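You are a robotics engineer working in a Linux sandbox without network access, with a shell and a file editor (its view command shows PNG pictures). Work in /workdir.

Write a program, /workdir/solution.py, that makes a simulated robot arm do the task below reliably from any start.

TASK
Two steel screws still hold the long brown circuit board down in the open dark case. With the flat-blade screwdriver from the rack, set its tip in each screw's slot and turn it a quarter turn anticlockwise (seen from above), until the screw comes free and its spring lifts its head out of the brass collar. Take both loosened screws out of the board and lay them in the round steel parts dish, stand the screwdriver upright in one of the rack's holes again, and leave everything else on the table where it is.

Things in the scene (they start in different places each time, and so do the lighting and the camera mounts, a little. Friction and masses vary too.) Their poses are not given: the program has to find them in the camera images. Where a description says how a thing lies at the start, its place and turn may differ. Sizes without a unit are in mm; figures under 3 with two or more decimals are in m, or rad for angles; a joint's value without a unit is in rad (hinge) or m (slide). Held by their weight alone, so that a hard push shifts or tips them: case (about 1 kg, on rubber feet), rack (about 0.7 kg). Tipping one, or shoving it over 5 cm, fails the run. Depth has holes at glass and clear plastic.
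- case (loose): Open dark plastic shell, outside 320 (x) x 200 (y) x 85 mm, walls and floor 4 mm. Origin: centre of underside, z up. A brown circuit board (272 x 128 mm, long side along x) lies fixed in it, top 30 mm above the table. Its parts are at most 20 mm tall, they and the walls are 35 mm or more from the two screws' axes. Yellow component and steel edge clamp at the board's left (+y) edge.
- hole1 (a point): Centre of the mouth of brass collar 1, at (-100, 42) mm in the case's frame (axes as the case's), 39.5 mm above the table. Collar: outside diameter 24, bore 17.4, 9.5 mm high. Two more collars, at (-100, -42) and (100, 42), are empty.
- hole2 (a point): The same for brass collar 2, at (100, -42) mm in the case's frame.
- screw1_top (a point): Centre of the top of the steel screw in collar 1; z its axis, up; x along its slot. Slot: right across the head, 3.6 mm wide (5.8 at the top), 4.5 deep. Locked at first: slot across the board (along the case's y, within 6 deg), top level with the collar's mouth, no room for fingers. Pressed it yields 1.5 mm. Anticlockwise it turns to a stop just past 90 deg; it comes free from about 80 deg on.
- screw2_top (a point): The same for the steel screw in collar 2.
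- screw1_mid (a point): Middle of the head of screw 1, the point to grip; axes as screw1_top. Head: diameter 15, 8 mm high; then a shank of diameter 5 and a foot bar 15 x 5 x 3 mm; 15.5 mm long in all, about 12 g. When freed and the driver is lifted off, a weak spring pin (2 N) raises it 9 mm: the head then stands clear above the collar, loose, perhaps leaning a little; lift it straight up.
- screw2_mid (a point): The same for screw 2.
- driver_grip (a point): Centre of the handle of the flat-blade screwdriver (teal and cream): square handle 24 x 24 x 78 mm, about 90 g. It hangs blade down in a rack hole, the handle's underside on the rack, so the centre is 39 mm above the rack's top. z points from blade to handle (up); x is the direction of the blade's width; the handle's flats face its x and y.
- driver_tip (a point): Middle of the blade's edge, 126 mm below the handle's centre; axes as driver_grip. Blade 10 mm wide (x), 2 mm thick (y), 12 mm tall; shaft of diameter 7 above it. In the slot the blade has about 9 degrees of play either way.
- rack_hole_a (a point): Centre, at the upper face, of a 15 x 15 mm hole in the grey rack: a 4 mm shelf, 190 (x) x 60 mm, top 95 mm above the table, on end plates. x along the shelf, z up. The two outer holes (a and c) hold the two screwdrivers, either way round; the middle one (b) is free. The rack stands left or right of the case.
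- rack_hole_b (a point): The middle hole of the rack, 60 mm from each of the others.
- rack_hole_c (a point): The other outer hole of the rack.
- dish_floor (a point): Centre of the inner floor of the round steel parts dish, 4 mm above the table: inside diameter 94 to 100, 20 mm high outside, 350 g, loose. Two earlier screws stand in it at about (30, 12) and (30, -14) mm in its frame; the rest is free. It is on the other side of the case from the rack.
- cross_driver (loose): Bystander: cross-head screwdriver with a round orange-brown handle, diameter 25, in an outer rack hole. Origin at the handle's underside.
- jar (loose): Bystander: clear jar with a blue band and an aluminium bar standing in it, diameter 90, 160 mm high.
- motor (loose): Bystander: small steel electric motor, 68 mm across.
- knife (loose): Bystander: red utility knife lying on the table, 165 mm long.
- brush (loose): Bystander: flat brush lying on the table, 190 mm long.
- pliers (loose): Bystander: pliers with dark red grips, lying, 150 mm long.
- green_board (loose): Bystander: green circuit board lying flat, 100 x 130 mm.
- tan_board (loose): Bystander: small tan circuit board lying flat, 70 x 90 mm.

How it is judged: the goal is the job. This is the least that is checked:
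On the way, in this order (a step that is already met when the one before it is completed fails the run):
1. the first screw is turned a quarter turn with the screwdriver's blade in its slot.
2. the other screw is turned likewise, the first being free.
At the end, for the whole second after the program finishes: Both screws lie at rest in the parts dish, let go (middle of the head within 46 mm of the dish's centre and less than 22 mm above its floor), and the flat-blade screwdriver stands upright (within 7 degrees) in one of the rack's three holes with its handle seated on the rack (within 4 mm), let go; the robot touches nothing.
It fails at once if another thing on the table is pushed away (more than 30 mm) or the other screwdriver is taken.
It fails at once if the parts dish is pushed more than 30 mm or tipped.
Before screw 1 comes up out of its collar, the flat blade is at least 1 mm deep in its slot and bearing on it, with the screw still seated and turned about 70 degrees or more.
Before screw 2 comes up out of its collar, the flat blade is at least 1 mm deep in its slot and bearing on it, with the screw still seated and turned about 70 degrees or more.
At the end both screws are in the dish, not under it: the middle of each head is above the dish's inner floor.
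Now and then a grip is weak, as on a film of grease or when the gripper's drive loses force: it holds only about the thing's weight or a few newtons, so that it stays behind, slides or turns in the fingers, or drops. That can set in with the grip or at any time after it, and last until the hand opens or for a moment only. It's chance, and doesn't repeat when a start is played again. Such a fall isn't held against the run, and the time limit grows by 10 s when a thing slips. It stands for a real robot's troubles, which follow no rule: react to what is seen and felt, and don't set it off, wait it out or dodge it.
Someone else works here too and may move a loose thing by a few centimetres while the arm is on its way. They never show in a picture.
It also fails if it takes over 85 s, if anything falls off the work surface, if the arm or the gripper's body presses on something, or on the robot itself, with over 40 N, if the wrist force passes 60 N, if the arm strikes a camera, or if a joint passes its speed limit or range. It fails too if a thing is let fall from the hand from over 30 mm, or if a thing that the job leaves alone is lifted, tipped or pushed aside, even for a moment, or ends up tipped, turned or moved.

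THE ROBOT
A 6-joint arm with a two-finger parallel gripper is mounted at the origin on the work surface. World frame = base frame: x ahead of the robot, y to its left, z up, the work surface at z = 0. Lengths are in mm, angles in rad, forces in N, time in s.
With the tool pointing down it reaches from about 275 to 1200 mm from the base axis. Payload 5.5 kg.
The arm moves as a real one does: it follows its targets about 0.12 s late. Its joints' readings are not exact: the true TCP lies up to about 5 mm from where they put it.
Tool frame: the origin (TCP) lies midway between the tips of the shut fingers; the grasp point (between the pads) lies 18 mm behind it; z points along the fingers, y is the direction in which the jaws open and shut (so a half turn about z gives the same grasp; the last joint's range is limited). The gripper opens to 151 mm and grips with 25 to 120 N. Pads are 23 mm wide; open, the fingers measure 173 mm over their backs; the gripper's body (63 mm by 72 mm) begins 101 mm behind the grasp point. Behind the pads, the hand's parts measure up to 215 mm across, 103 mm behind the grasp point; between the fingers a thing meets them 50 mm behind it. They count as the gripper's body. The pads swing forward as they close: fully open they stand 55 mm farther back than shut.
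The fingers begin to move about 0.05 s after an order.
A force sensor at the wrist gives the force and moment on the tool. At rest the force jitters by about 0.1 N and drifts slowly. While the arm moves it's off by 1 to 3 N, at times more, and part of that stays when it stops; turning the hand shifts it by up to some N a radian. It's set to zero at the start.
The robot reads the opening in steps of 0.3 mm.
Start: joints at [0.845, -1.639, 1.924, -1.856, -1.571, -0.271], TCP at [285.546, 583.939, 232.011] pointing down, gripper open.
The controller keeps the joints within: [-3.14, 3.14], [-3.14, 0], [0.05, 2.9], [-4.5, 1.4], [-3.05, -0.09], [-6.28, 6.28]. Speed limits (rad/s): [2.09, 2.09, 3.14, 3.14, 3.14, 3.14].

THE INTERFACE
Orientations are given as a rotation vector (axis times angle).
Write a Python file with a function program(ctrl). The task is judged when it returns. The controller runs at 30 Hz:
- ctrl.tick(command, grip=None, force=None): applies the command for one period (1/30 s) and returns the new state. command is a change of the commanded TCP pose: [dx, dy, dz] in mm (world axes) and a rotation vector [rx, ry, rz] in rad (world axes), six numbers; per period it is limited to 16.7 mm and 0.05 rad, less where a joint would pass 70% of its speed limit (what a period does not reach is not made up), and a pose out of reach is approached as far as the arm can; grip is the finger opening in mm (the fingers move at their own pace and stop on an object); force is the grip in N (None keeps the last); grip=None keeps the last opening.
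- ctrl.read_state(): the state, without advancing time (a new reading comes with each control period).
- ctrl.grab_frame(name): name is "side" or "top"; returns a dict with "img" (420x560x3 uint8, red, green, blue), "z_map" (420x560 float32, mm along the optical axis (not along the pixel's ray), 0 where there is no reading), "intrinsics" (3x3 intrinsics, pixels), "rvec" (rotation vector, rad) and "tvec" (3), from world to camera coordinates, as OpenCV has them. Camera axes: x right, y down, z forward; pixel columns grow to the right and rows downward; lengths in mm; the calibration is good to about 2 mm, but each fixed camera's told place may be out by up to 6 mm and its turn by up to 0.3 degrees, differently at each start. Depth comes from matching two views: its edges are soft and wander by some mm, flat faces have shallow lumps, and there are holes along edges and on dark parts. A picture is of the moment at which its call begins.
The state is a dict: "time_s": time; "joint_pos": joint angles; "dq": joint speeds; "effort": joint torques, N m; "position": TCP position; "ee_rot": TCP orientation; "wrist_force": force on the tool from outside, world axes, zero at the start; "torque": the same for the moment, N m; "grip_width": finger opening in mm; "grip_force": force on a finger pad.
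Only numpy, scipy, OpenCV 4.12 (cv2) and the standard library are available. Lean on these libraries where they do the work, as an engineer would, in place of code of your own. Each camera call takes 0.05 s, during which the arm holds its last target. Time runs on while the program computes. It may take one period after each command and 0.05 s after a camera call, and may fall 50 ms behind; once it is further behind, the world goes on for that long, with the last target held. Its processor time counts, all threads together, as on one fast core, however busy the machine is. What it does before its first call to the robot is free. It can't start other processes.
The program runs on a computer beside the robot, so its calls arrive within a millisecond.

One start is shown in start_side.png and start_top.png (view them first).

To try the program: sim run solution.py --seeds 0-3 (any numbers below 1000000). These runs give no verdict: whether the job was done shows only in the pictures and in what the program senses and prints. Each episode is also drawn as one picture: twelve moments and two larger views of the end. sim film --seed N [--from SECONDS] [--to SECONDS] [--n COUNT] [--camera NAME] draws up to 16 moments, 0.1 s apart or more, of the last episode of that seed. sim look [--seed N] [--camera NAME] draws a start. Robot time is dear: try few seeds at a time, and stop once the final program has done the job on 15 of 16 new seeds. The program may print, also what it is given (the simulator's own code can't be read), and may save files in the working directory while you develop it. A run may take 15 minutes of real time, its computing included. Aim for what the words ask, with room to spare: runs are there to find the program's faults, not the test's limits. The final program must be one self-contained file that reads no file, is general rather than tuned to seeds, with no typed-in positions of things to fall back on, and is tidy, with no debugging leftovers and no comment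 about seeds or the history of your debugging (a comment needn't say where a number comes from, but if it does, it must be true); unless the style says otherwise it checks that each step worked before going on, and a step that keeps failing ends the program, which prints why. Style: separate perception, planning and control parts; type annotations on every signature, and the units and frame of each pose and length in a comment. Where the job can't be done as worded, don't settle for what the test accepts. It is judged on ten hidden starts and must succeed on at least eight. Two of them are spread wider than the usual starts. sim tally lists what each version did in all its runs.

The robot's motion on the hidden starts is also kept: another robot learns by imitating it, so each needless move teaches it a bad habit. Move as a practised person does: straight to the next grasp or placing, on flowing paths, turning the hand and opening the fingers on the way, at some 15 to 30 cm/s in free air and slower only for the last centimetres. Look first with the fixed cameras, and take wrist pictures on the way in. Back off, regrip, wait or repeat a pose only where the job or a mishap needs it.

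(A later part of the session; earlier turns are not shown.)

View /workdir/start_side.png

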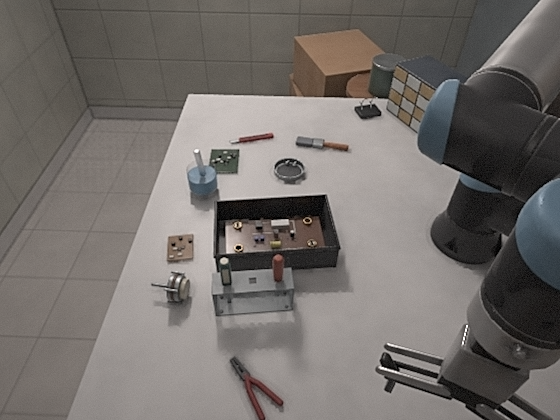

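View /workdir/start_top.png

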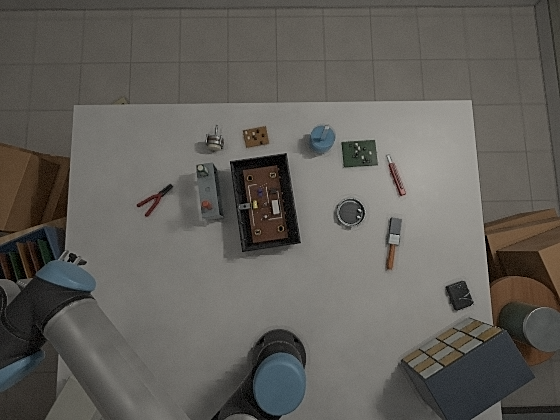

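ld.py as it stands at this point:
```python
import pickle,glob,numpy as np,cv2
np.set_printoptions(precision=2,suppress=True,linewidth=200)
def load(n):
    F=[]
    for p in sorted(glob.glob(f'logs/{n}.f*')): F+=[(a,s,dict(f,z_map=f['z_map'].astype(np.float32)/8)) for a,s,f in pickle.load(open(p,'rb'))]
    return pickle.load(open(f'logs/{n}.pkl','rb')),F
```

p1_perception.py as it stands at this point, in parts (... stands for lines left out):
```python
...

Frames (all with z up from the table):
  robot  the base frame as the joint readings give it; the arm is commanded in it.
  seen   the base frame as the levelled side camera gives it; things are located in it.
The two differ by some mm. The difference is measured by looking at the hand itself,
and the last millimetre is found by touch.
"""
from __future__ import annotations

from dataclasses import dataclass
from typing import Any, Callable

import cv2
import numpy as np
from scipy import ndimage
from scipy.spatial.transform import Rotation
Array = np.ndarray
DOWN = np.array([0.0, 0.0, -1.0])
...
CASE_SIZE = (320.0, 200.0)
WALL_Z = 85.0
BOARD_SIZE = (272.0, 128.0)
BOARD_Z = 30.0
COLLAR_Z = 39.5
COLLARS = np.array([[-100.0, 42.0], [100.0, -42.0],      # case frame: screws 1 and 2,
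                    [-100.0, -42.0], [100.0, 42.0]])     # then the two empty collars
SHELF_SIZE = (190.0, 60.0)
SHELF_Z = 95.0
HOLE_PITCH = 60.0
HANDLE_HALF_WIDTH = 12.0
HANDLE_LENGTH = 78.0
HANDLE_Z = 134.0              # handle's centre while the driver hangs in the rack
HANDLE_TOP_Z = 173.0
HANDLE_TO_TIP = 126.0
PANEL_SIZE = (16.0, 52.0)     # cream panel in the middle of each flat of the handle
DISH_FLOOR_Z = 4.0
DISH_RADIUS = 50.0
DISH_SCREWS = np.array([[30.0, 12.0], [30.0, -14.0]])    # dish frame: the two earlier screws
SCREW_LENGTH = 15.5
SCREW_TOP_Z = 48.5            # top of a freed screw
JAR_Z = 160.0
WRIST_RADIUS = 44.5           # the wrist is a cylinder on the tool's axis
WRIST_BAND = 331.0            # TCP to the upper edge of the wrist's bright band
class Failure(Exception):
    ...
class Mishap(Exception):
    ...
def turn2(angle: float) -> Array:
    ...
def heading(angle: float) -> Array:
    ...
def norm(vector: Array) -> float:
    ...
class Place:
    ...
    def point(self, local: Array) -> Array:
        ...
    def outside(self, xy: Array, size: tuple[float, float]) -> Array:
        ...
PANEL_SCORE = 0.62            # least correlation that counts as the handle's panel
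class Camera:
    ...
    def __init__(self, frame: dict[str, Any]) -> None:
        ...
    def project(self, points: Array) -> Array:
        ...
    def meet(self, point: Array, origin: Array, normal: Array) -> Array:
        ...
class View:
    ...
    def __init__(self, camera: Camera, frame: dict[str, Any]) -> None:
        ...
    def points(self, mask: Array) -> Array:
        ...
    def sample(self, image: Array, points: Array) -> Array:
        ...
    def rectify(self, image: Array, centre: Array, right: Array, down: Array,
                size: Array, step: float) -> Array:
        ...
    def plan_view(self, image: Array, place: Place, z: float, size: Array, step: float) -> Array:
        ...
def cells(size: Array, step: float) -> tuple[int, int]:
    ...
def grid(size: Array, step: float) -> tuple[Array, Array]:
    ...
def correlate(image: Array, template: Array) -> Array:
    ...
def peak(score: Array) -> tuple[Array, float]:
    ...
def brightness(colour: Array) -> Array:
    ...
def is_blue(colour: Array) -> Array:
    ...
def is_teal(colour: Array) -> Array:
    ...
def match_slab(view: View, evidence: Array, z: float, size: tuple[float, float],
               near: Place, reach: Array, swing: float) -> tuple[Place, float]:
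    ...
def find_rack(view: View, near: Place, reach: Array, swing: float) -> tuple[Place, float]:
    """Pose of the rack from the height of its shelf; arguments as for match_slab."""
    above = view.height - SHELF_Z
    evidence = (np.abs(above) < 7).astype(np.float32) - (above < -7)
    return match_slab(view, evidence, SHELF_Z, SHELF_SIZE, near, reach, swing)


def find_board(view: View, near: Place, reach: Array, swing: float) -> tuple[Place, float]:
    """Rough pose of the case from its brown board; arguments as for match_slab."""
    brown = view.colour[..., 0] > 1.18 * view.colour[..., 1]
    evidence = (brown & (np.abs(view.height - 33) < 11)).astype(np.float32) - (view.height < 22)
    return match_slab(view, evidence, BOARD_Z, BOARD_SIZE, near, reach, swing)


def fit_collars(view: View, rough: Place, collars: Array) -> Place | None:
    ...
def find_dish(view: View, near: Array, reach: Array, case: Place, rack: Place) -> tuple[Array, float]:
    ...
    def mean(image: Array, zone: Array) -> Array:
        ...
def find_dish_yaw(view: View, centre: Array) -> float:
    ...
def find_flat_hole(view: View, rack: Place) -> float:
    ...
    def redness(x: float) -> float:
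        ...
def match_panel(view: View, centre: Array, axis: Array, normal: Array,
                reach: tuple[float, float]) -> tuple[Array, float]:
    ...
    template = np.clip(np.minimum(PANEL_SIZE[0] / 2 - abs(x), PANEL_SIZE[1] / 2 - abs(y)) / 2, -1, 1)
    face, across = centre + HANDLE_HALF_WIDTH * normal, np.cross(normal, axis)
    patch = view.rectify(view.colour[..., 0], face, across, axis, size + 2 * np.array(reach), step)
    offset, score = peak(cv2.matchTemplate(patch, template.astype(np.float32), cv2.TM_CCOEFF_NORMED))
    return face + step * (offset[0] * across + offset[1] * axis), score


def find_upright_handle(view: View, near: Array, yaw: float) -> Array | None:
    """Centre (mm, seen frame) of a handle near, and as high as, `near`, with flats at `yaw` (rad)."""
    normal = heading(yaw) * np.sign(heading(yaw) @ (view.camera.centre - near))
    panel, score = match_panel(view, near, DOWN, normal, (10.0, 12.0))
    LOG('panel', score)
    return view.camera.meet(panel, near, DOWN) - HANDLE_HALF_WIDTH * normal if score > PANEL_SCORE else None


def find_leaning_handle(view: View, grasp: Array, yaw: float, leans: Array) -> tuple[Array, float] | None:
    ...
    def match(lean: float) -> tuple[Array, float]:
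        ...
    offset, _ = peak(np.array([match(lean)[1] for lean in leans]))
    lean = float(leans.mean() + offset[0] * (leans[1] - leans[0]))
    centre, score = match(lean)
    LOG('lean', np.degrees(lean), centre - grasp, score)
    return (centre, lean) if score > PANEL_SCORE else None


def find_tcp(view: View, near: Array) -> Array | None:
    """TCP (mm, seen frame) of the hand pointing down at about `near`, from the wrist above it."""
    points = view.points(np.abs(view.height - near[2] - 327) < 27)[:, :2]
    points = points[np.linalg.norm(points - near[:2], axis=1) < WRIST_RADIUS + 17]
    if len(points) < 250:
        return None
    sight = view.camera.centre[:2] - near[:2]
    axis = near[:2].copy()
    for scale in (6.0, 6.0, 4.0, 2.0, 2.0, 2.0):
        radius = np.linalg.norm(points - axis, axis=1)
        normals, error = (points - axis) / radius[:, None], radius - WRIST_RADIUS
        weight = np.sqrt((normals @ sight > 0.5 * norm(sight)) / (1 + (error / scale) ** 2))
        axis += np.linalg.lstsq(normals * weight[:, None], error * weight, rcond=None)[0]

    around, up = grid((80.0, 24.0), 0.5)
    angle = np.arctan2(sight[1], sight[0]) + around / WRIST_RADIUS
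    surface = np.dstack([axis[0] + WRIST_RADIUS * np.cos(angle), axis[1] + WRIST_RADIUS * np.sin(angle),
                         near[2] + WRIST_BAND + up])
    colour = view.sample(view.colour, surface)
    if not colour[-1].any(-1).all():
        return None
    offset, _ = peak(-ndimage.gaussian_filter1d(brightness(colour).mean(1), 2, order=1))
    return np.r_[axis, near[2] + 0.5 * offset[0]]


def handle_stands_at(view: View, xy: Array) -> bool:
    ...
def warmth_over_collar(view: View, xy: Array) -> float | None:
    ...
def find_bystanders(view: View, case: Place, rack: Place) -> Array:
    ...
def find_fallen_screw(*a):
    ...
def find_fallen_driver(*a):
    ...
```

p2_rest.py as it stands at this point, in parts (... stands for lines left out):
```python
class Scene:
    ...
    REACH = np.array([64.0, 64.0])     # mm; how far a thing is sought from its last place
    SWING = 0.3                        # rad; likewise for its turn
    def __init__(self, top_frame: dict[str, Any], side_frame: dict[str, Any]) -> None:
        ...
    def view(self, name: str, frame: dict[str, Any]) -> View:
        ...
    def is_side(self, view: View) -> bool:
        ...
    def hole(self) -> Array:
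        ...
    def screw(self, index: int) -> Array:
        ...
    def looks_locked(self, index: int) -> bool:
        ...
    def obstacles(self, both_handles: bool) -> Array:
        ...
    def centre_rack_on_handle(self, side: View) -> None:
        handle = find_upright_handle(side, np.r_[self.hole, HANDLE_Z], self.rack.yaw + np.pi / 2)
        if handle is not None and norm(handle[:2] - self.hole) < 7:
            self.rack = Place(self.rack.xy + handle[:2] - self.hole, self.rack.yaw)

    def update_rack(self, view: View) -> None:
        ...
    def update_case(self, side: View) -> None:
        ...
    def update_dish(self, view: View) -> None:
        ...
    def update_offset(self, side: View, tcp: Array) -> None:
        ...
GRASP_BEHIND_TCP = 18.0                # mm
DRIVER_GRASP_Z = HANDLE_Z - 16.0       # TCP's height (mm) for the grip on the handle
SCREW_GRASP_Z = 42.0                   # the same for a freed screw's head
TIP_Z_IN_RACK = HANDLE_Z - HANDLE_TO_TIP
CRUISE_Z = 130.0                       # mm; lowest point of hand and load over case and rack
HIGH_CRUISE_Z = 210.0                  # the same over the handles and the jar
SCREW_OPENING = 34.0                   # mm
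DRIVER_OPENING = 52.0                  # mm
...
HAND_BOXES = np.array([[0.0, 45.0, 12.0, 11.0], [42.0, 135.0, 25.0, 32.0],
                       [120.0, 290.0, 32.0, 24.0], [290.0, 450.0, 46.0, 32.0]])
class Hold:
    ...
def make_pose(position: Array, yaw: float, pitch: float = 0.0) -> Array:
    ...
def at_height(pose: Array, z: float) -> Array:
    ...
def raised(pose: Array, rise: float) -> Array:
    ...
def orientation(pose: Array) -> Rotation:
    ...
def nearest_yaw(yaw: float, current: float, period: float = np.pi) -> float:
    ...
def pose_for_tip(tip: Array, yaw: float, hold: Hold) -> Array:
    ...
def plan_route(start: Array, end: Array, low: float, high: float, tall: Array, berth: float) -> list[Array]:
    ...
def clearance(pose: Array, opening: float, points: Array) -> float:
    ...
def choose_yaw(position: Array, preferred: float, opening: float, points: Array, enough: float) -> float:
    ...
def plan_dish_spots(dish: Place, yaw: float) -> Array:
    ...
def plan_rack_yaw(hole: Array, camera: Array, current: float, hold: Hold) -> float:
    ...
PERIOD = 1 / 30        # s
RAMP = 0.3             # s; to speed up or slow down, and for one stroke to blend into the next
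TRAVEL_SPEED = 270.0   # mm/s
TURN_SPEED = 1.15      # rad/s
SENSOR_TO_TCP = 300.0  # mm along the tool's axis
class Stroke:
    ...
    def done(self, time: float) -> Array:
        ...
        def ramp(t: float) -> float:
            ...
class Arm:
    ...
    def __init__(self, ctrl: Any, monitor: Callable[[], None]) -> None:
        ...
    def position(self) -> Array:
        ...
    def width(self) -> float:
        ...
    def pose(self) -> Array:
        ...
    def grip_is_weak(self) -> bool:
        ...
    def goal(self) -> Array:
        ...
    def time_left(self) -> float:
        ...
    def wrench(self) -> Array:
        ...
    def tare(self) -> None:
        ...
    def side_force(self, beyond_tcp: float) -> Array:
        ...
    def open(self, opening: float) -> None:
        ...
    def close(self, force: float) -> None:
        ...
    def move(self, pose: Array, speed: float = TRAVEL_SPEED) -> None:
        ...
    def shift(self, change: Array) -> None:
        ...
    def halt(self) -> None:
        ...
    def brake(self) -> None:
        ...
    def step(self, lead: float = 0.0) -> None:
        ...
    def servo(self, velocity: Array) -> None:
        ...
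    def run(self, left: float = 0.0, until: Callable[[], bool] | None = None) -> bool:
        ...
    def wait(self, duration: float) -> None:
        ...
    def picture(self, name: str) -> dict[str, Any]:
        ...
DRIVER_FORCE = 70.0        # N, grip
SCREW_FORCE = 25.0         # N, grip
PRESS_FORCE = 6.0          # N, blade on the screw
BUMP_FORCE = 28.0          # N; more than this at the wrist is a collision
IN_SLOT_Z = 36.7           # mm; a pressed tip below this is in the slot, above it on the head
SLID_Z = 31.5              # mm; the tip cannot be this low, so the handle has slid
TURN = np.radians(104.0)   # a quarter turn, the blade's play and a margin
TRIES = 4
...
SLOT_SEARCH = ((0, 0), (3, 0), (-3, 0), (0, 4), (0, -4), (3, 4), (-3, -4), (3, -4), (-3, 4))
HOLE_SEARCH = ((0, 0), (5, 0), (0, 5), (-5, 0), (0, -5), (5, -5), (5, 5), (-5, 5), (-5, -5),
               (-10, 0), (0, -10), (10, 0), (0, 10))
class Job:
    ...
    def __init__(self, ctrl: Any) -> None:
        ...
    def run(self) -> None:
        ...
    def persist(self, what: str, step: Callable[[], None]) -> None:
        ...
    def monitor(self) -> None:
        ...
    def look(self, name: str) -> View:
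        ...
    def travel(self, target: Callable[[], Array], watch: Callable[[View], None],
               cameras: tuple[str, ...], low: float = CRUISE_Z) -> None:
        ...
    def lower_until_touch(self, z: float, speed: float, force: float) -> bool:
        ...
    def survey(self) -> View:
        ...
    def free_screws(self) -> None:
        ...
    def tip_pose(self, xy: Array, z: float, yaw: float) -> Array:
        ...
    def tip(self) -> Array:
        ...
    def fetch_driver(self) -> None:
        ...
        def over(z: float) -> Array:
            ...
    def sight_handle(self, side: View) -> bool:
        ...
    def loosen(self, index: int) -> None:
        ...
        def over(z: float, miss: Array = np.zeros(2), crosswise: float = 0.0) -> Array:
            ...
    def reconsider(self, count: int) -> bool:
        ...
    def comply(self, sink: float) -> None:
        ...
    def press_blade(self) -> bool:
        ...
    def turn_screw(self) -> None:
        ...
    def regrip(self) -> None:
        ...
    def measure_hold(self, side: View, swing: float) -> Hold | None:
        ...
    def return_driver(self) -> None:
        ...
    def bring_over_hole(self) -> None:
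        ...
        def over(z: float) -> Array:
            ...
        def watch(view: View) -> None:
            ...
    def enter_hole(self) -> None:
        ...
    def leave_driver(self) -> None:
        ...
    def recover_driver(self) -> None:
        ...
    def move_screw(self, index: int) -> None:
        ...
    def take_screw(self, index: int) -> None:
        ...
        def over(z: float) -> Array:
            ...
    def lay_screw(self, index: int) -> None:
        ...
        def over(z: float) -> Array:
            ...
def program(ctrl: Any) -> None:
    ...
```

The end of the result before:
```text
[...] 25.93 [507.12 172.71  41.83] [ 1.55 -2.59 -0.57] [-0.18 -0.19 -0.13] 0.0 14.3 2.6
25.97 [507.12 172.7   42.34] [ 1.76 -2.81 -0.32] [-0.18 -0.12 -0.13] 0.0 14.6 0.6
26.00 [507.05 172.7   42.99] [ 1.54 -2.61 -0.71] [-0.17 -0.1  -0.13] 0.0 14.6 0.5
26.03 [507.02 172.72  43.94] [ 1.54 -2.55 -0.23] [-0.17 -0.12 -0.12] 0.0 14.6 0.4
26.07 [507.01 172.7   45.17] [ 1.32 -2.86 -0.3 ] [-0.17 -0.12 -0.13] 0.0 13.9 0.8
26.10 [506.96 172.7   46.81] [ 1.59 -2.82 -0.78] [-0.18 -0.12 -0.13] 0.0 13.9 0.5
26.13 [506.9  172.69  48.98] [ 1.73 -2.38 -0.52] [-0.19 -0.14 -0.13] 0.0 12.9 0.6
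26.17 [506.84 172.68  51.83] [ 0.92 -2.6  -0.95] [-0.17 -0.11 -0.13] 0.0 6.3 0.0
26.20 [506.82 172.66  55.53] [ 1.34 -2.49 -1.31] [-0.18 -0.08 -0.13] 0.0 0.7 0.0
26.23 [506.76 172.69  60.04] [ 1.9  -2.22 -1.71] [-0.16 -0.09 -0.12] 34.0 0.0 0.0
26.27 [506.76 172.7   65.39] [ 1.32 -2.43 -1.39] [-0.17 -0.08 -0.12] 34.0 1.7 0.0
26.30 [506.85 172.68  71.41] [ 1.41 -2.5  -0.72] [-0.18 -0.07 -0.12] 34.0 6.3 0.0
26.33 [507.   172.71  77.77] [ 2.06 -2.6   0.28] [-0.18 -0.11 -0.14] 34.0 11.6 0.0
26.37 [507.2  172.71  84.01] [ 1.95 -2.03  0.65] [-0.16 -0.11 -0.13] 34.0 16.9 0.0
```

```bash
cd /workdir; cat > a12.py <<'E'
import p1_perception
from p1_perception import *
from ld import *
import time,sys
p1_perception.LOG=lambda *a:None
T=[]
for nm,tt in (('b_41388',16.83),('b_27185',20.23),('b_27185',20.87),('b_64705',22.62),('b_42195',20.23)):
  S,F=load(nm);cam=Camera(F[1][2])
  n,st,f=min([x for x in F if x[0]=='side'],key=lambda x:abs(x[1]['time_s']-tt))
  v=View(cam,f);p=st['position'];yaw=Rotation.from_rotvec(st['ee_rot']).as_euler('ZYX')[0]
  t=find_tcp(v,p);p=t if t is not None else p
  u=cam.project(p);im=cv2.getRectSubPix(f['img'],(46,80),(float(u[0]),float(u[1])));
  nn=-heading(yaw);a=v.rectify(v.colour,p+[0,0,16]+12*nn,np.cross(nn,DOWN),DOWN,(61,90),1/6)
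  a=cv2.resize(a,(368,540));a[:,184]=255
  T.append(np.vstack([cv2.resize(im,None,fx=8,fy=8,interpolation=cv2.INTER_CUBIC),a]))
  print(np.degrees(yaw),np.array([match_panel(v,p+[0,0,16],np.sin(l)*heading(yaw)+np.cos(l)*DOWN,-(np.cos(l)*heading(yaw)-np.sin(l)*DOWN),(10,12))[1]*100 for l in np.radians(np.arange(-6,7))]))
cv2.imwrite('pics/a.png',np.hstack(T)[...,::-1].clip(0,255).astype(np.uint8))
E
python3 a12.py; grep -h -E "warmth|panel|handle" logs/b_*.txt | awk '{$1="";print}' | column -c 200 | head -70; grep -h rack logs/b_*.txt | column -c 200;  grep -h dish logs/b_*.txt | column -c 200
```

View /workdir/pics/a.png

```text
-30.37619945908344 [38.85 43.64 47.74 51.44 55.32 59.78 64.13 67.23 68.18 66.62 63.07 61.23 61.85]
-31.078251648484738 [29.97 35.02 40.3  45.54 50.56 55.24 59.36 62.65 64.98 66.18 66.11 64.8  62.42]
-43.67759741583193 [60.85 64.28 67.64 70.88 73.9  76.56 78.89 80.68 81.82 82.3  82.1  81.13 79.41]
-33.968997734216494 [67.45 71.48 75.34 78.7  81.34 83.28 84.33 84.72 84.08 82.57 80.31 77.33 73.8 ]
-42.07663720124607 [81.47 85.16 88.53 91.47 93.53 94.48 93.92 92.03 88.72 83.81 77.77 71.6  68.05]
bash: column: command not found
bash: column: command not found
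bash: column: command not found
```

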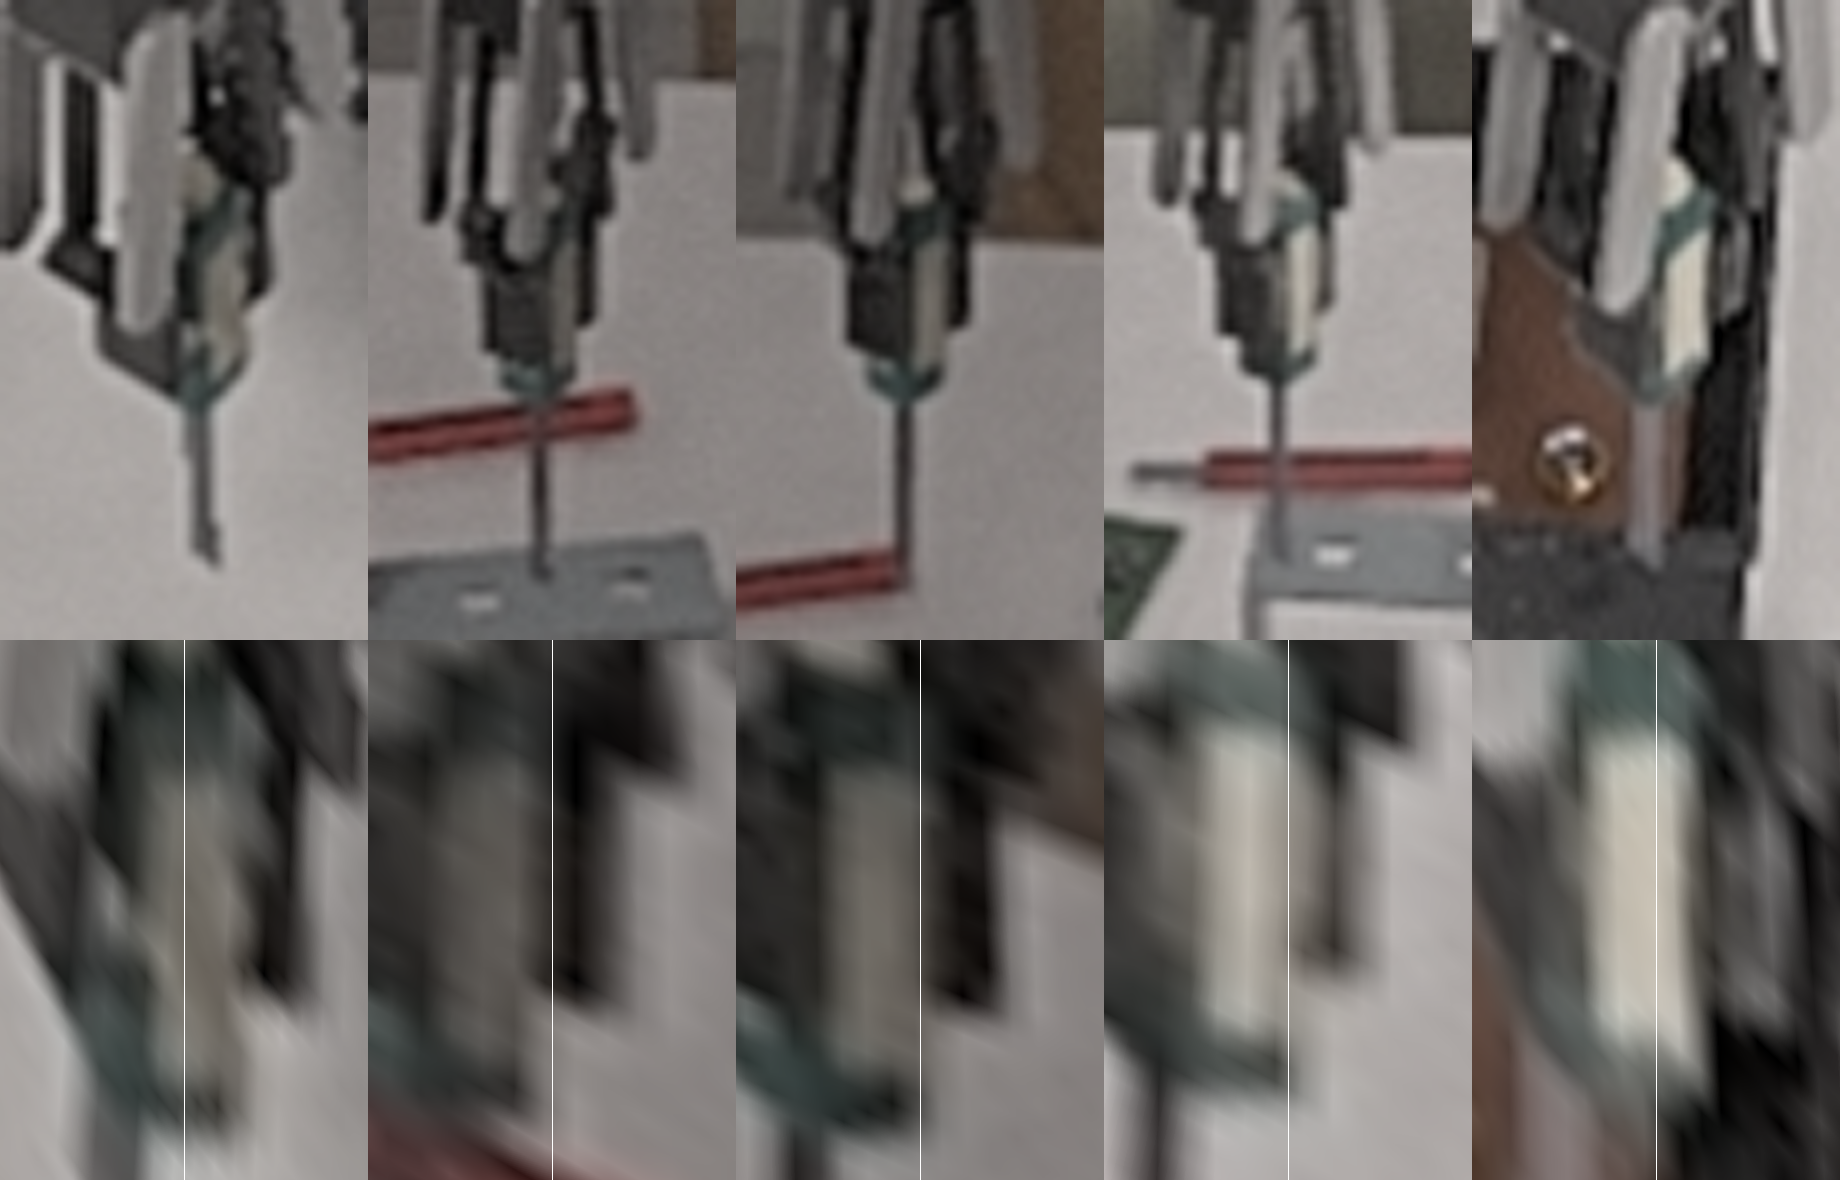

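```bash
cd /workdir; cat > a13.py <<'E'
import builtins;builtins.LOG=lambda *a:None
exec(open('p1_perception.py').read().replace('from __future__ import annotations','')+open('p2_rest.py').read())
from ld import *
T=[]
for nm,tt in (('a_50281',15),('b_41388',12),('b_27185',16),('b_64705',18),('b_42195',15)):
  S,F=load(nm);sc=Scene(F[0][2],F[1][2])
  n,st,f=min([x for x in F if x[0]=='side'],key=lambda x:abs(x[1]['time_s']-tt))
  C=[]
  for v in (sc.view('side',f),sc.view('side',F[1][2]),sc.first_top):
    a=v.plan_view(v.colour,sc.rack,95,(220,90),1/2.8)*1.3
    for x in(-60,0,60):
        c=np.array(a.shape[1::-1])/2+[x*2.8,0];cv2.rectangle(a,tuple((c-21).astype(int)),tuple((c+21).astype(int)),(255,0,0))
    c=np.array(a.shape[1::-1])/2;cv2.rectangle(a,tuple((c-[266,84]).astype(int)),tuple((c+[266,84]).astype(int)),(255,0,0))
    C.append(a)
  T.append(np.hstack(C))
cv2.imwrite('pics/a.png',np.vstack(T)[...,::-1].clip(0,255).astype(np.uint8))
E
python3 a13.py; for k in "warmth" "panel|handle" rack dish; do grep -h -E " ($k) " logs/b_*.txt | awk '{$1="";print}' | paste - - - - - ; done
```

View /workdir/pics/a.png

```text
 warmth 0 False 0.37 0.38	 warmth 1 False 0.25 0.26	 warmth 0 False 0.37 0.38	 warmth 1 False 0.27 0.26	 warmth 0 False 0.37 0.38
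 warmth 1 False 0.27 0.26	 warmth 0 False 0.37 0.38	 warmth 1 False 0.26 0.26	 warmth 0 True 0.19 0.38	 warmth 1 False 0.26 0.26
 warmth 0 True 0.20 0.38	 warmth 1 False 0.26 0.26	 warmth 0 True 0.20 0.38	 warmth 1 False 0.27 0.26	 warmth 0 True 0.21 0.38
 warmth 1 False 0.26 0.26	 warmth 0 True 0.21 0.38	 warmth 1 True 0.09 0.26	 warmth 0 True 0.22 0.38	 warmth 1 True 0.10 0.26
 warmth 0 True 0.21 0.38	 warmth 1 True 0.10 0.26	 warmth 0 True 0.20 0.38	 warmth 1 True 0.11 0.26	 warmth 0 True 0.20 0.38
 warmth 1 True 0.10 0.26	 warmth 0 True 0.20 0.38	 warmth 1 True 0.11 0.26	 warmth 0 False None 0.38	 warmth 1 True 0.11 0.26
 warmth 0 False 0.43 0.38	 warmth 1 True 0.10 0.26	 warmth 0 False 0.44 0.38	 warmth 1 True 0.10 0.26	 warmth 0 False 0.40 0.37
 warmth 1 False None 0.29	 warmth 0 False 0.47 0.37	 warmth 1 False 0.28 0.29	 warmth 0 False 0.39 0.37	 warmth 1 False 0.28 0.29
 warmth 0 False 0.39 0.37	 warmth 1 False 0.29 0.29	 warmth 0 True 0.11 0.37	 warmth 1 False 0.29 0.29	 warmth 0 True 0.13 0.37
 warmth 1 False 0.28 0.29	 warmth 0 True 0.13 0.37	 warmth 1 False 0.30 0.29	 warmth 0 True 0.13 0.37	 warmth 1 False 0.28 0.29
 warmth 0 True 0.13 0.37	 warmth 1 True None 0.29	 warmth 0 True None 0.37	 warmth 1 True 0.09 0.29	 warmth 0 True None 0.37
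 warmth 1 True 0.09 0.29	 warmth 0 True 0.13 0.37	 warmth 1 True 0.09 0.29	 warmth 0 False 0.50 0.37	 warmth 1 True 0.08 0.29
 warmth 0 False 0.51 0.37	 warmth 1 True 0.08 0.29	 warmth 0 False 0.51 0.37	 warmth 1 True 0.09 0.29	 warmth 0 False 0.51 0.37
 warmth 1 True 0.09 0.29	 warmth 0 False 0.39 0.37	 warmth 1 False 0.25 0.25	 warmth 0 False 0.38 0.37	 warmth 1 False 0.25 0.25
 warmth 0 False 0.39 0.37	 warmth 1 False 0.25 0.25	 warmth 0 False 0.40 0.37	 warmth 1 False 0.25 0.25	 warmth 0 True 0.14 0.37
 warmth 1 False 0.25 0.25	 warmth 0 True 0.14 0.37	 warmth 1 False 0.25 0.25	 warmth 0 True 0.15 0.37	 warmth 1 False 0.24 0.25
 warmth 0 True 0.14 0.37	 warmth 1 False 0.25 0.25	 warmth 0 True 0.14 0.37	 warmth 1 True 0.15 0.25	 warmth 0 True None 0.37
 warmth 1 True 0.14 0.25	 warmth 0 True None 0.37	 warmth 1 True 0.15 0.25	 warmth 0 True 0.15 0.37	 warmth 1 True 0.15 0.25
 warmth 0 True 0.14 0.37	 warmth 1 True 0.15 0.25	 warmth 0 True 0.23 0.37	 warmth 1 True 0.15 0.25	 warmth 0 False 0.53 0.37
 warmth 1 True 0.14 0.25	 warmth 0 False 0.51 0.37	 warmth 1 True 0.13 0.25	 warmth 0 False 0.52 0.37	 warmth 1 True 0.14 0.25
 warmth 0 False 0.54 0.37	 warmth 1 True 0.15 0.25	 warmth 0 False 0.33 0.33	 warmth 1 False 0.27 0.27	 warmth 0 False 0.32 0.33
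 warmth 1 False 0.28 0.27	 warmth 0 False 0.32 0.33	 warmth 1 False 0.27 0.27	 warmth 0 False 0.33 0.33	 warmth 1 False 0.27 0.27
 warmth 0 True 0.17 0.33	 warmth 1 False 0.27 0.27	 warmth 0 True 0.19 0.33	 warmth 1 False 0.27 0.27	 warmth 0 True 0.20 0.33
 warmth 1 False 0.28 0.27	 warmth 0 True 0.21 0.33	 warmth 1 False 0.28 0.27	 warmth 0 True 0.21 0.33	 warmth 1 True 0.12 0.27
 warmth 0 True 0.21 0.33	 warmth 1 True 0.11 0.27	 warmth 0 True 0.22 0.33	 warmth 1 True 0.11 0.27	 warmth 0 True 0.20 0.33
 warmth 1 True 0.11 0.27	 warmth 0 True 0.19 0.33	 warmth 1 True 0.11 0.27	 warmth 0 True 0.20 0.33	 warmth 1 True 0.12 0.27
 warmth 0 False None 0.33	 warmth 1 True 0.11 0.27	 warmth 0 False 0.42 0.33	 warmth 1 True 0.11 0.27	 warmth 0 False 0.43 0.33
 warmth 1 True None 0.27	 warmth 0 False 0.42 0.33	 warmth 1 True 0.11 0.27		
 panel 0.85	 panel 0.96	 handle [-0.64 0.22]	 panel 0.94	 handle [-0.35 -0.26]
 panel 0.62	 panel 0.92	 panel 0.95	 handle [0.36 1.54]	 panel 0.93
 handle [-1.09 0.42]	 panel 0.64	 handle [-0.92 0.49]	 panel 0.91	 panel 0.95
 handle [-0.43 -1.34]	 panel 0.96	 handle [ 0.2 -1. ]	 panel 0.94	 handle [ 1.66 -0.22]
 panel 0.69	 panel 0.91	 handle [-1.08 0.14]	 panel 0.82	 handle [-1.77 -1.21]
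 panel 0.85	 handle [ 0.25 -0.52]			
 rack False 0.69 [ 0.37 -2.33]	 rack True 0.57 [4.15 1.15]	 rack False 0.67 [-0.85 -2.61]	 rack True 0.59 [2.15 2.94]	 rack False 0.18 [-20.53 -15.06]
 rack True 0.51 [-1.65 -0.93]	 rack False 0.10 [ 9.35 63.32]	 rack True 0.56 [ 2.03 -0.36]	 rack True 0.59 [2.32 2.5 ]	 rack True 0.69 [0.59 0.8 ]
 rack False 0.68 [-1.57 0.38]	 rack True 0.56 [-1.32 1.33]	 rack False 0.72 [-2.87 -0.62]	 rack True 0.72 [-1.03 0.42]	 rack False 0.30 [-3.3 -4.91]
 rack True 0.72 [0.82 0.22]	 rack True 0.69 [1.12 2.02]	 rack False 0.68 [2.3 3.01]	 rack True 0.67 [3.88 1.76]	 rack False 0.66 [3.62 0.19]
 rack True 0.72 [0.54 2.43]	 rack False 0.14 [-1.21 3.19]	 rack True 0.71 [1.24 2.24]	 rack False 0.67 [-1.55 2.11]	 rack True 0.34 [-0.34 2.28]
 rack False 0.55 [-2.16 2.19]	 rack True 0.60 [3.14 3.45]	 rack False 0.67 [-2.84 1.2 ]	 rack True 0.59 [1.57 4.43]	 rack False 0.12 [34.5 47.18]
 rack True 0.59 [6.81 4.74]				
 dish False 0.77 [-0.14 0.59]	 dish True 0.93 [0.72 0.87]	 dish False 0.04 [ -2.24 -32. ]	 dish True 0.88 [ 0.74 -0.01]	 dish False 0.68 [0.74 1.43]
 dish True 0.86 [ 0.95 -0.46]	 dish False 0.00 [-64. -64.]	 dish True 0.86 [1.75 0.42]	 dish False 0.93 [0.12 0.31]	 dish True 0.75 [ 5.41 -0.68]
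 dish False 0.03 [ -2.12 -46.88]	 dish True 0.93 [ 1.66 -1.21]	 dish False 0.03 [ 59.94 -51.16]	 dish True 0.80 [ 2.36 -1.27]	 dish False 0.00 [-39.66 64. ]
 dish True 0.85 [ 1.14 -1.68]	 dish False 0.91 [-0.17 -0.2 ]	 dish True 0.42 [ 7.66 -1.45]	 dish False 0.00 [-64. -64.]	 dish True 0.90 [ 7.34 -3.63]
 dish False 0.24 [ -8.72 -64. ]	 dish True 0.85 [ 7.35 -2.73]	 dish False 0.04 [-64. -55.7]	 dish True 0.89 [ 8.08 -3.08]	 dish False 0.76 [ 1.05 -1.82]
 dish True 0.74 [-0.98 -1.61]	 dish False 0.12 [-34.4 -23.49]	 dish True 0.72 [-0.9 -1.39]	 dish False 0.74 [-0.25 -0.94]	 dish True 0.72 [-1.02 -1.5 ]
 dish False 0.06 [ 58.79 -31.93]	 dish True 0.71 [-1.01 -1.7 ]
```

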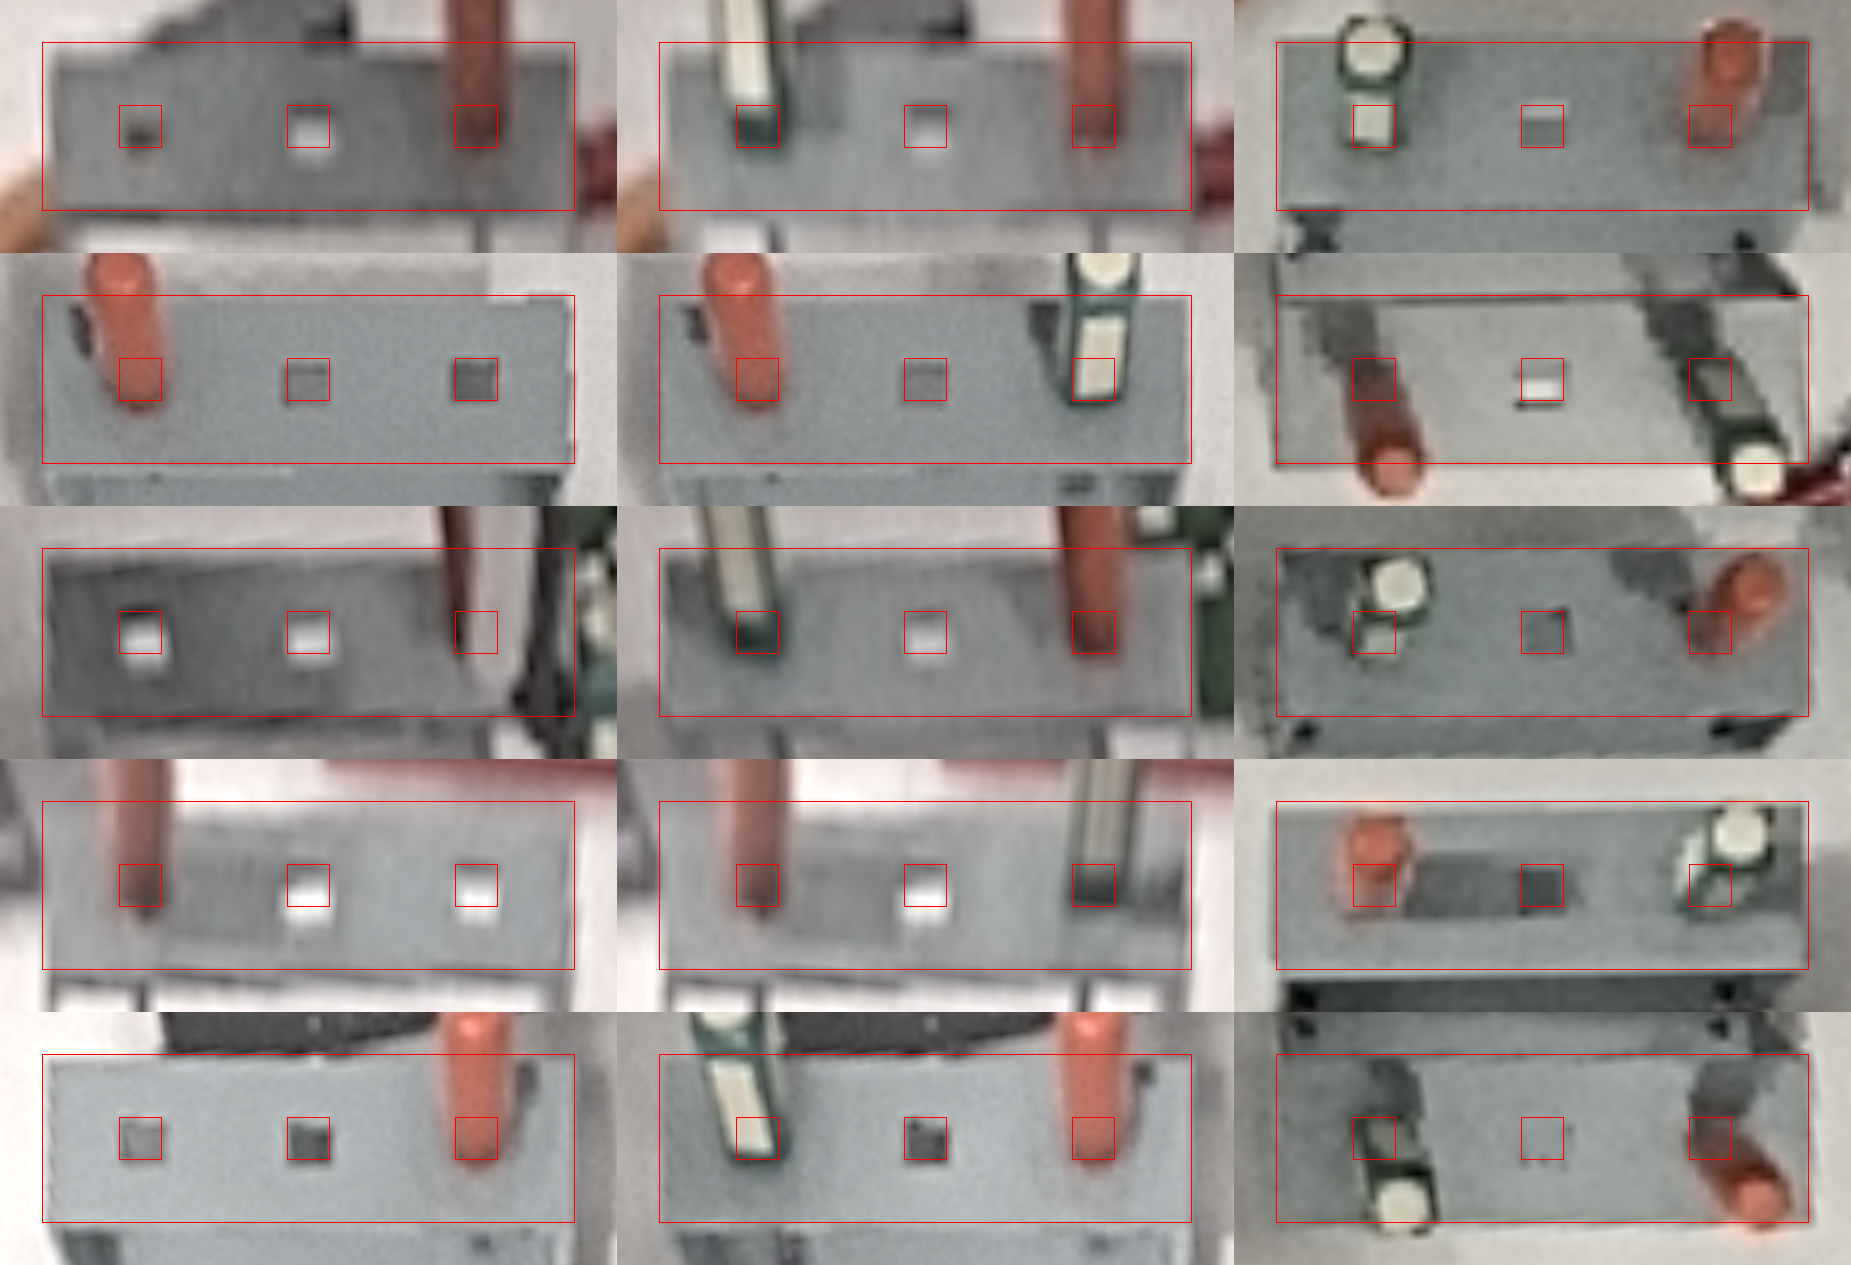

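```bash
cd /workdir; cat > ed.py <<'E'
class Ed:
    def __init__(s,p): s.p=p; s.s=open(p).read()
    def r(s,a,b):
        assert s.s.count(a)==1,(s.s.count(a),a); s.s=s.s.replace(a,b)
    def cut(s,a,b,new):
        assert s.s.count(a)==1,(s.s.count(a),a)
        i=s.s.index(a);j=s.s.index(b,i) if b else len(s.s);s.s=s.s[:i]+new+s.s[j:]
    def w(s): open(s.p,'w').write(s.s)
E
python3 - <<'E'
from ed import *
e=Ed('p1_perception.py')
e.cut('def find_upright_handle','def find_tcp','''def find_upright_handle(view: View, near: Array, yaw: float, reach: float) -> Array | None:
    """Centre (mm, seen frame) of an upright handle with flats at `yaw` (rad).

    It is sought up to `reach` mm above and below `near`, and then taken to be as high as `near`.
    """
    normal = heading(yaw) * np.sign(heading(yaw) @ (view.camera.centre - near))
    panel, score = match_panel(view, near, DOWN, normal, (10.0, reach))
    LOG('panel', score)
    return view.camera.meet(panel, near, DOWN) - HANDLE_HALF_WIDTH * normal if score > PANEL_SCORE else None


def shaft_contrast(view: View, centre: Array, axis: Array) -> float:
    """How clearly a thin line shows where the shaft of a handle at `centre` (mm) would lie."""
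    aside = np.cross(axis, view.camera.centre - centre)
    points = (centre + np.arange(48.0, 120.0, 2.0)[:, None, None] * axis
              + np.array([-7.0, 0.0, 7.0])[:, None] * aside / norm(aside))
    left, middle, right = brightness(view.sample(view.colour, points)).T
    contrast = np.maximum(middle - np.maximum(left, right), np.minimum(left, right) - middle)
    return float(np.clip(contrast, 0, 0.5).mean())


def find_leaning_handle(view: View, grasp: Array, yaw: float, lean: float,
                        swing: float) -> tuple[Array, float] | None:
    """Centre (mm, seen frame) and lean of the handle that the jaws hold at `grasp`.

    The jaws keep it in the upright plane of heading `yaw`, which the camera must see aslant.
    The lean, from straight down towards that heading, is within `swing` of `lean` (all rad).
    """
    ahead, sight = heading(yaw), view.camera.centre - grasp

    def axis(angle: float) -> Array:
        return np.sin(angle) * ahead + np.cos(angle) * DOWN

    def match(angle: float) -> tuple[Array, float]:
        normal = axis(angle + np.pi / 2) * np.sign(axis(angle + np.pi / 2) @ sight)
        panel, score = match_panel(view, grasp + 12 * axis(angle), axis(angle), normal, (14.0, 32.0))
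        return view.camera.meet(panel, grasp, heading(yaw + np.pi / 2)) - HANDLE_HALF_WIDTH * normal, score

    lean = max(lean + np.arange(-swing, swing + 0.01, 0.05), key=lambda angle: match(angle)[1])
    centre, score = match(lean)
    if score < PANEL_SCORE:
        return None
    offset, contrast = peak(np.array([shaft_contrast(view, centre, axis(lean + 0.01 * i)) for i in range(-12, 13)]))
    LOG('lean', np.degrees(lean), centre - grasp, score, offset * 0.573, contrast)
    return centre, float(lean + 0.01 * offset[0] * (contrast > 0.04))


''')
e.r('def find_board(','''def fit_shelf_edges(view: View, rough: Place) -> Place:
    """The rack's pose refined on its shelf's outline, which is sharper in colour than in depth."""
    half, span = (np.array(SHELF_SIZE) / 2).astype(int), 8
    size = 2.0 * (half + span + 2)

    def edge_pair(light: Array, clear: Array, distance: int, length: int) -> tuple[float, float]:
        slope = np.clip(np.gradient(light, axis=0), -0.06, 0.06) * clear
        middle = light.shape[1] // 2
        strength = np.abs(ndimage.uniform_filter1d(slope, 25))[:, middle - length:middle + length].mean(1)
        offset, score = peak(strength[2:2 * span + 3] + strength[2 * distance + 2:-2])
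        return offset[0], score

    fits = []
    for turn in np.radians(np.arange(-4.0, 4.1, 1.0)):
        place = Place(rough.xy, rough.yaw + turn)
        light = brightness(view.plan_view(view.colour, place, SHELF_Z, size, 1.0))
        clear = ~(view.plan_view(view.height, place, SHELF_Z, size, 1.0) > SHELF_Z + 12)
        x, x_score = edge_pair(light.T, clear.T, half[0], half[1] - 5)
        y, y_score = edge_pair(light, clear, half[1], half[0] - 5)
        fits.append((x_score + 3 * y_score, Place(place.point([x, y]), place.yaw)))
    return max(fits, key=lambda fit: fit[0])[1]


def find_board(''')
e.w()
e=Ed('p2_rest.py')
e.r("self.rack.yaw + np.pi / 2)\n","self.rack.yaw + np.pi / 2, 12.0)\n")
e.w()
E
cat > sol.py <<'E'
import builtins;builtins.LOG=lambda *a:None
exec(open('p1_perception.py').read().replace('from __future__ import annotations','')+open('p2_rest.py').read())
from ld import *
E
cat > a14.py <<'E'
from sol import *
import time
for nm in ('a_50281','b_41388','b_27185','b_64705','b_42195'):
  S,F=load(nm);sc=Scene(F[0][2],F[1][2]);R={'side':[],'top':[]}
  for n,st,f in F:
    v=sc.view(n,f);r,s=find_rack(v,sc.rack,sc.REACH,sc.SWING)
    if s>.5:
        t=time.time();r2=fit_shelf_edges(v,r);t=time.time()-t;R[n].append(np.r_[r.point([sc.hole_x,0])-sc.hole,r2.point([sc.hole_x,0])-sc.hole,np.degrees(r2.yaw-sc.rack.yaw)])
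  for n in R: a=np.array(R[n]);print(nm,n,len(a),a.mean(0),a.std(0),abs(a).max(0),'%.3f'%t)
builtins.LOG=print
for nm,tt in (('b_41388',16.83),('b_27185',20.23),('b_27185',20.87),('b_64705',22.62),('b_42195',20.23)):
  S,F=load(nm);cam=Camera(F[1][2])
  n,st,f=min([x for x in F if x[0]=='side'],key=lambda x:abs(x[1]['time_s']-tt))
  v=View(cam,f);p=st['position'];yaw=Rotation.from_rotvec(st['ee_rot']).as_euler('ZYX')[0]
  t=find_tcp(v,p);p=t if t is not None else p+[3,1,0]
  c,l=find_leaning_handle(v,p+[0,0,18],yaw,0,.8);print('tip err',(c+126*(np.sin(l)*heading(yaw)+np.cos(l)*DOWN))-p)
E
OMP_NUM_THREADS=1 python3 a14.py
```

```text
a_50281 side 14 [2.32 1.01 1.29 4.27 0.88] [1.21 0.96 0.13 0.44 0.5 ] [4.39 2.99 1.45 5.11 1.62] 0.009
a_50281 top 7 [ 1.42 -3.5   1.48 -1.95  0.5 ] [0.82 1.02 0.48 0.32 0.5 ] [3.25 4.54 1.83 2.25 1.08] 0.009
b_41388 side 34 [-0.09  1.01 -0.22  2.04  0.26] [0.79 0.69 0.15 0.53 0.66] [1.94 2.45 0.61 3.83 1.6 ] 0.006
b_41388 top 8 [-1.35  0.74 -1.15  0.5  -0.74] [0.68 0.82 0.38 0.5  0.33] [2.87 1.94 1.9  1.2  1.35] 0.006
b_27185 side 18 [1.12 1.65 0.39 2.25 0.06] [1.88 2.28 0.57 1.5  0.73] [4.38 7.44 2.28 4.71 1.99] 0.008
b_27185 top 7 [ 0.94 -1.36  1.37  1.02 -0.51] [0.84 0.89 0.1  0.45 0.33] [1.64 2.63 1.47 1.96 1.2 ] 0.008
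b_64705 side 15 [ 3.47  2.93  0.54  5.62 -1.04] [2.37 2.02 0.36 0.37 0.28] [7.17 6.5  1.43 6.21 1.5 ] 0.010
b_64705 top 9 [-1.73  1.72 -2.02  1.59 -0.65] [0.93 0.42 0.08 0.58 0.38] [2.92 2.22 2.12 2.43 1.02] 0.010
b_42195 side 36 [1.34 1.97 0.2  1.92 0.35] [1.07 0.78 0.17 0.34 0.29] [3.87 3.77 0.54 2.55 0.86] 0.011
b_42195 top 8 [ 3.18  1.46  1.24  2.04 -0.  ] [0.76 0.8  0.13 0.28 0.22] [3.86 3.   1.55 2.45 0.35] 0.011
lean 2.864788975654157 [-0.99  0.58 -1.96] 0.6680636405944824 [-4.27] 0.4944181442260742
tip err [  -3.66    2.15 -109.92]
lean 2.864788975654157 [ 3.37 -2.03 -8.66] 0.7060827016830444 [-3.29] 0.39152467250823975
tip err [   2.57   -1.55 -116.66]
lean 2.864788975654157 [ 2.23 -2.13 -7.54] 0.8240146040916443 [-2.03] 0.46846023201942444
tip err [   3.56   -3.4  -115.53]
lean 3.81666561775622e-14 [ 0.87 -0.59 -0.28] 0.8451666831970215 [0.66] 0.3334985375404358
tip err [   2.07   -1.4  -108.27]
lean 3.81666561775622e-14 [ 1.66 -1.49 -4.11] 0.9391878843307495 [-1.] 0.34084391593933105
tip err [   0.03   -0.03 -112.09]
```

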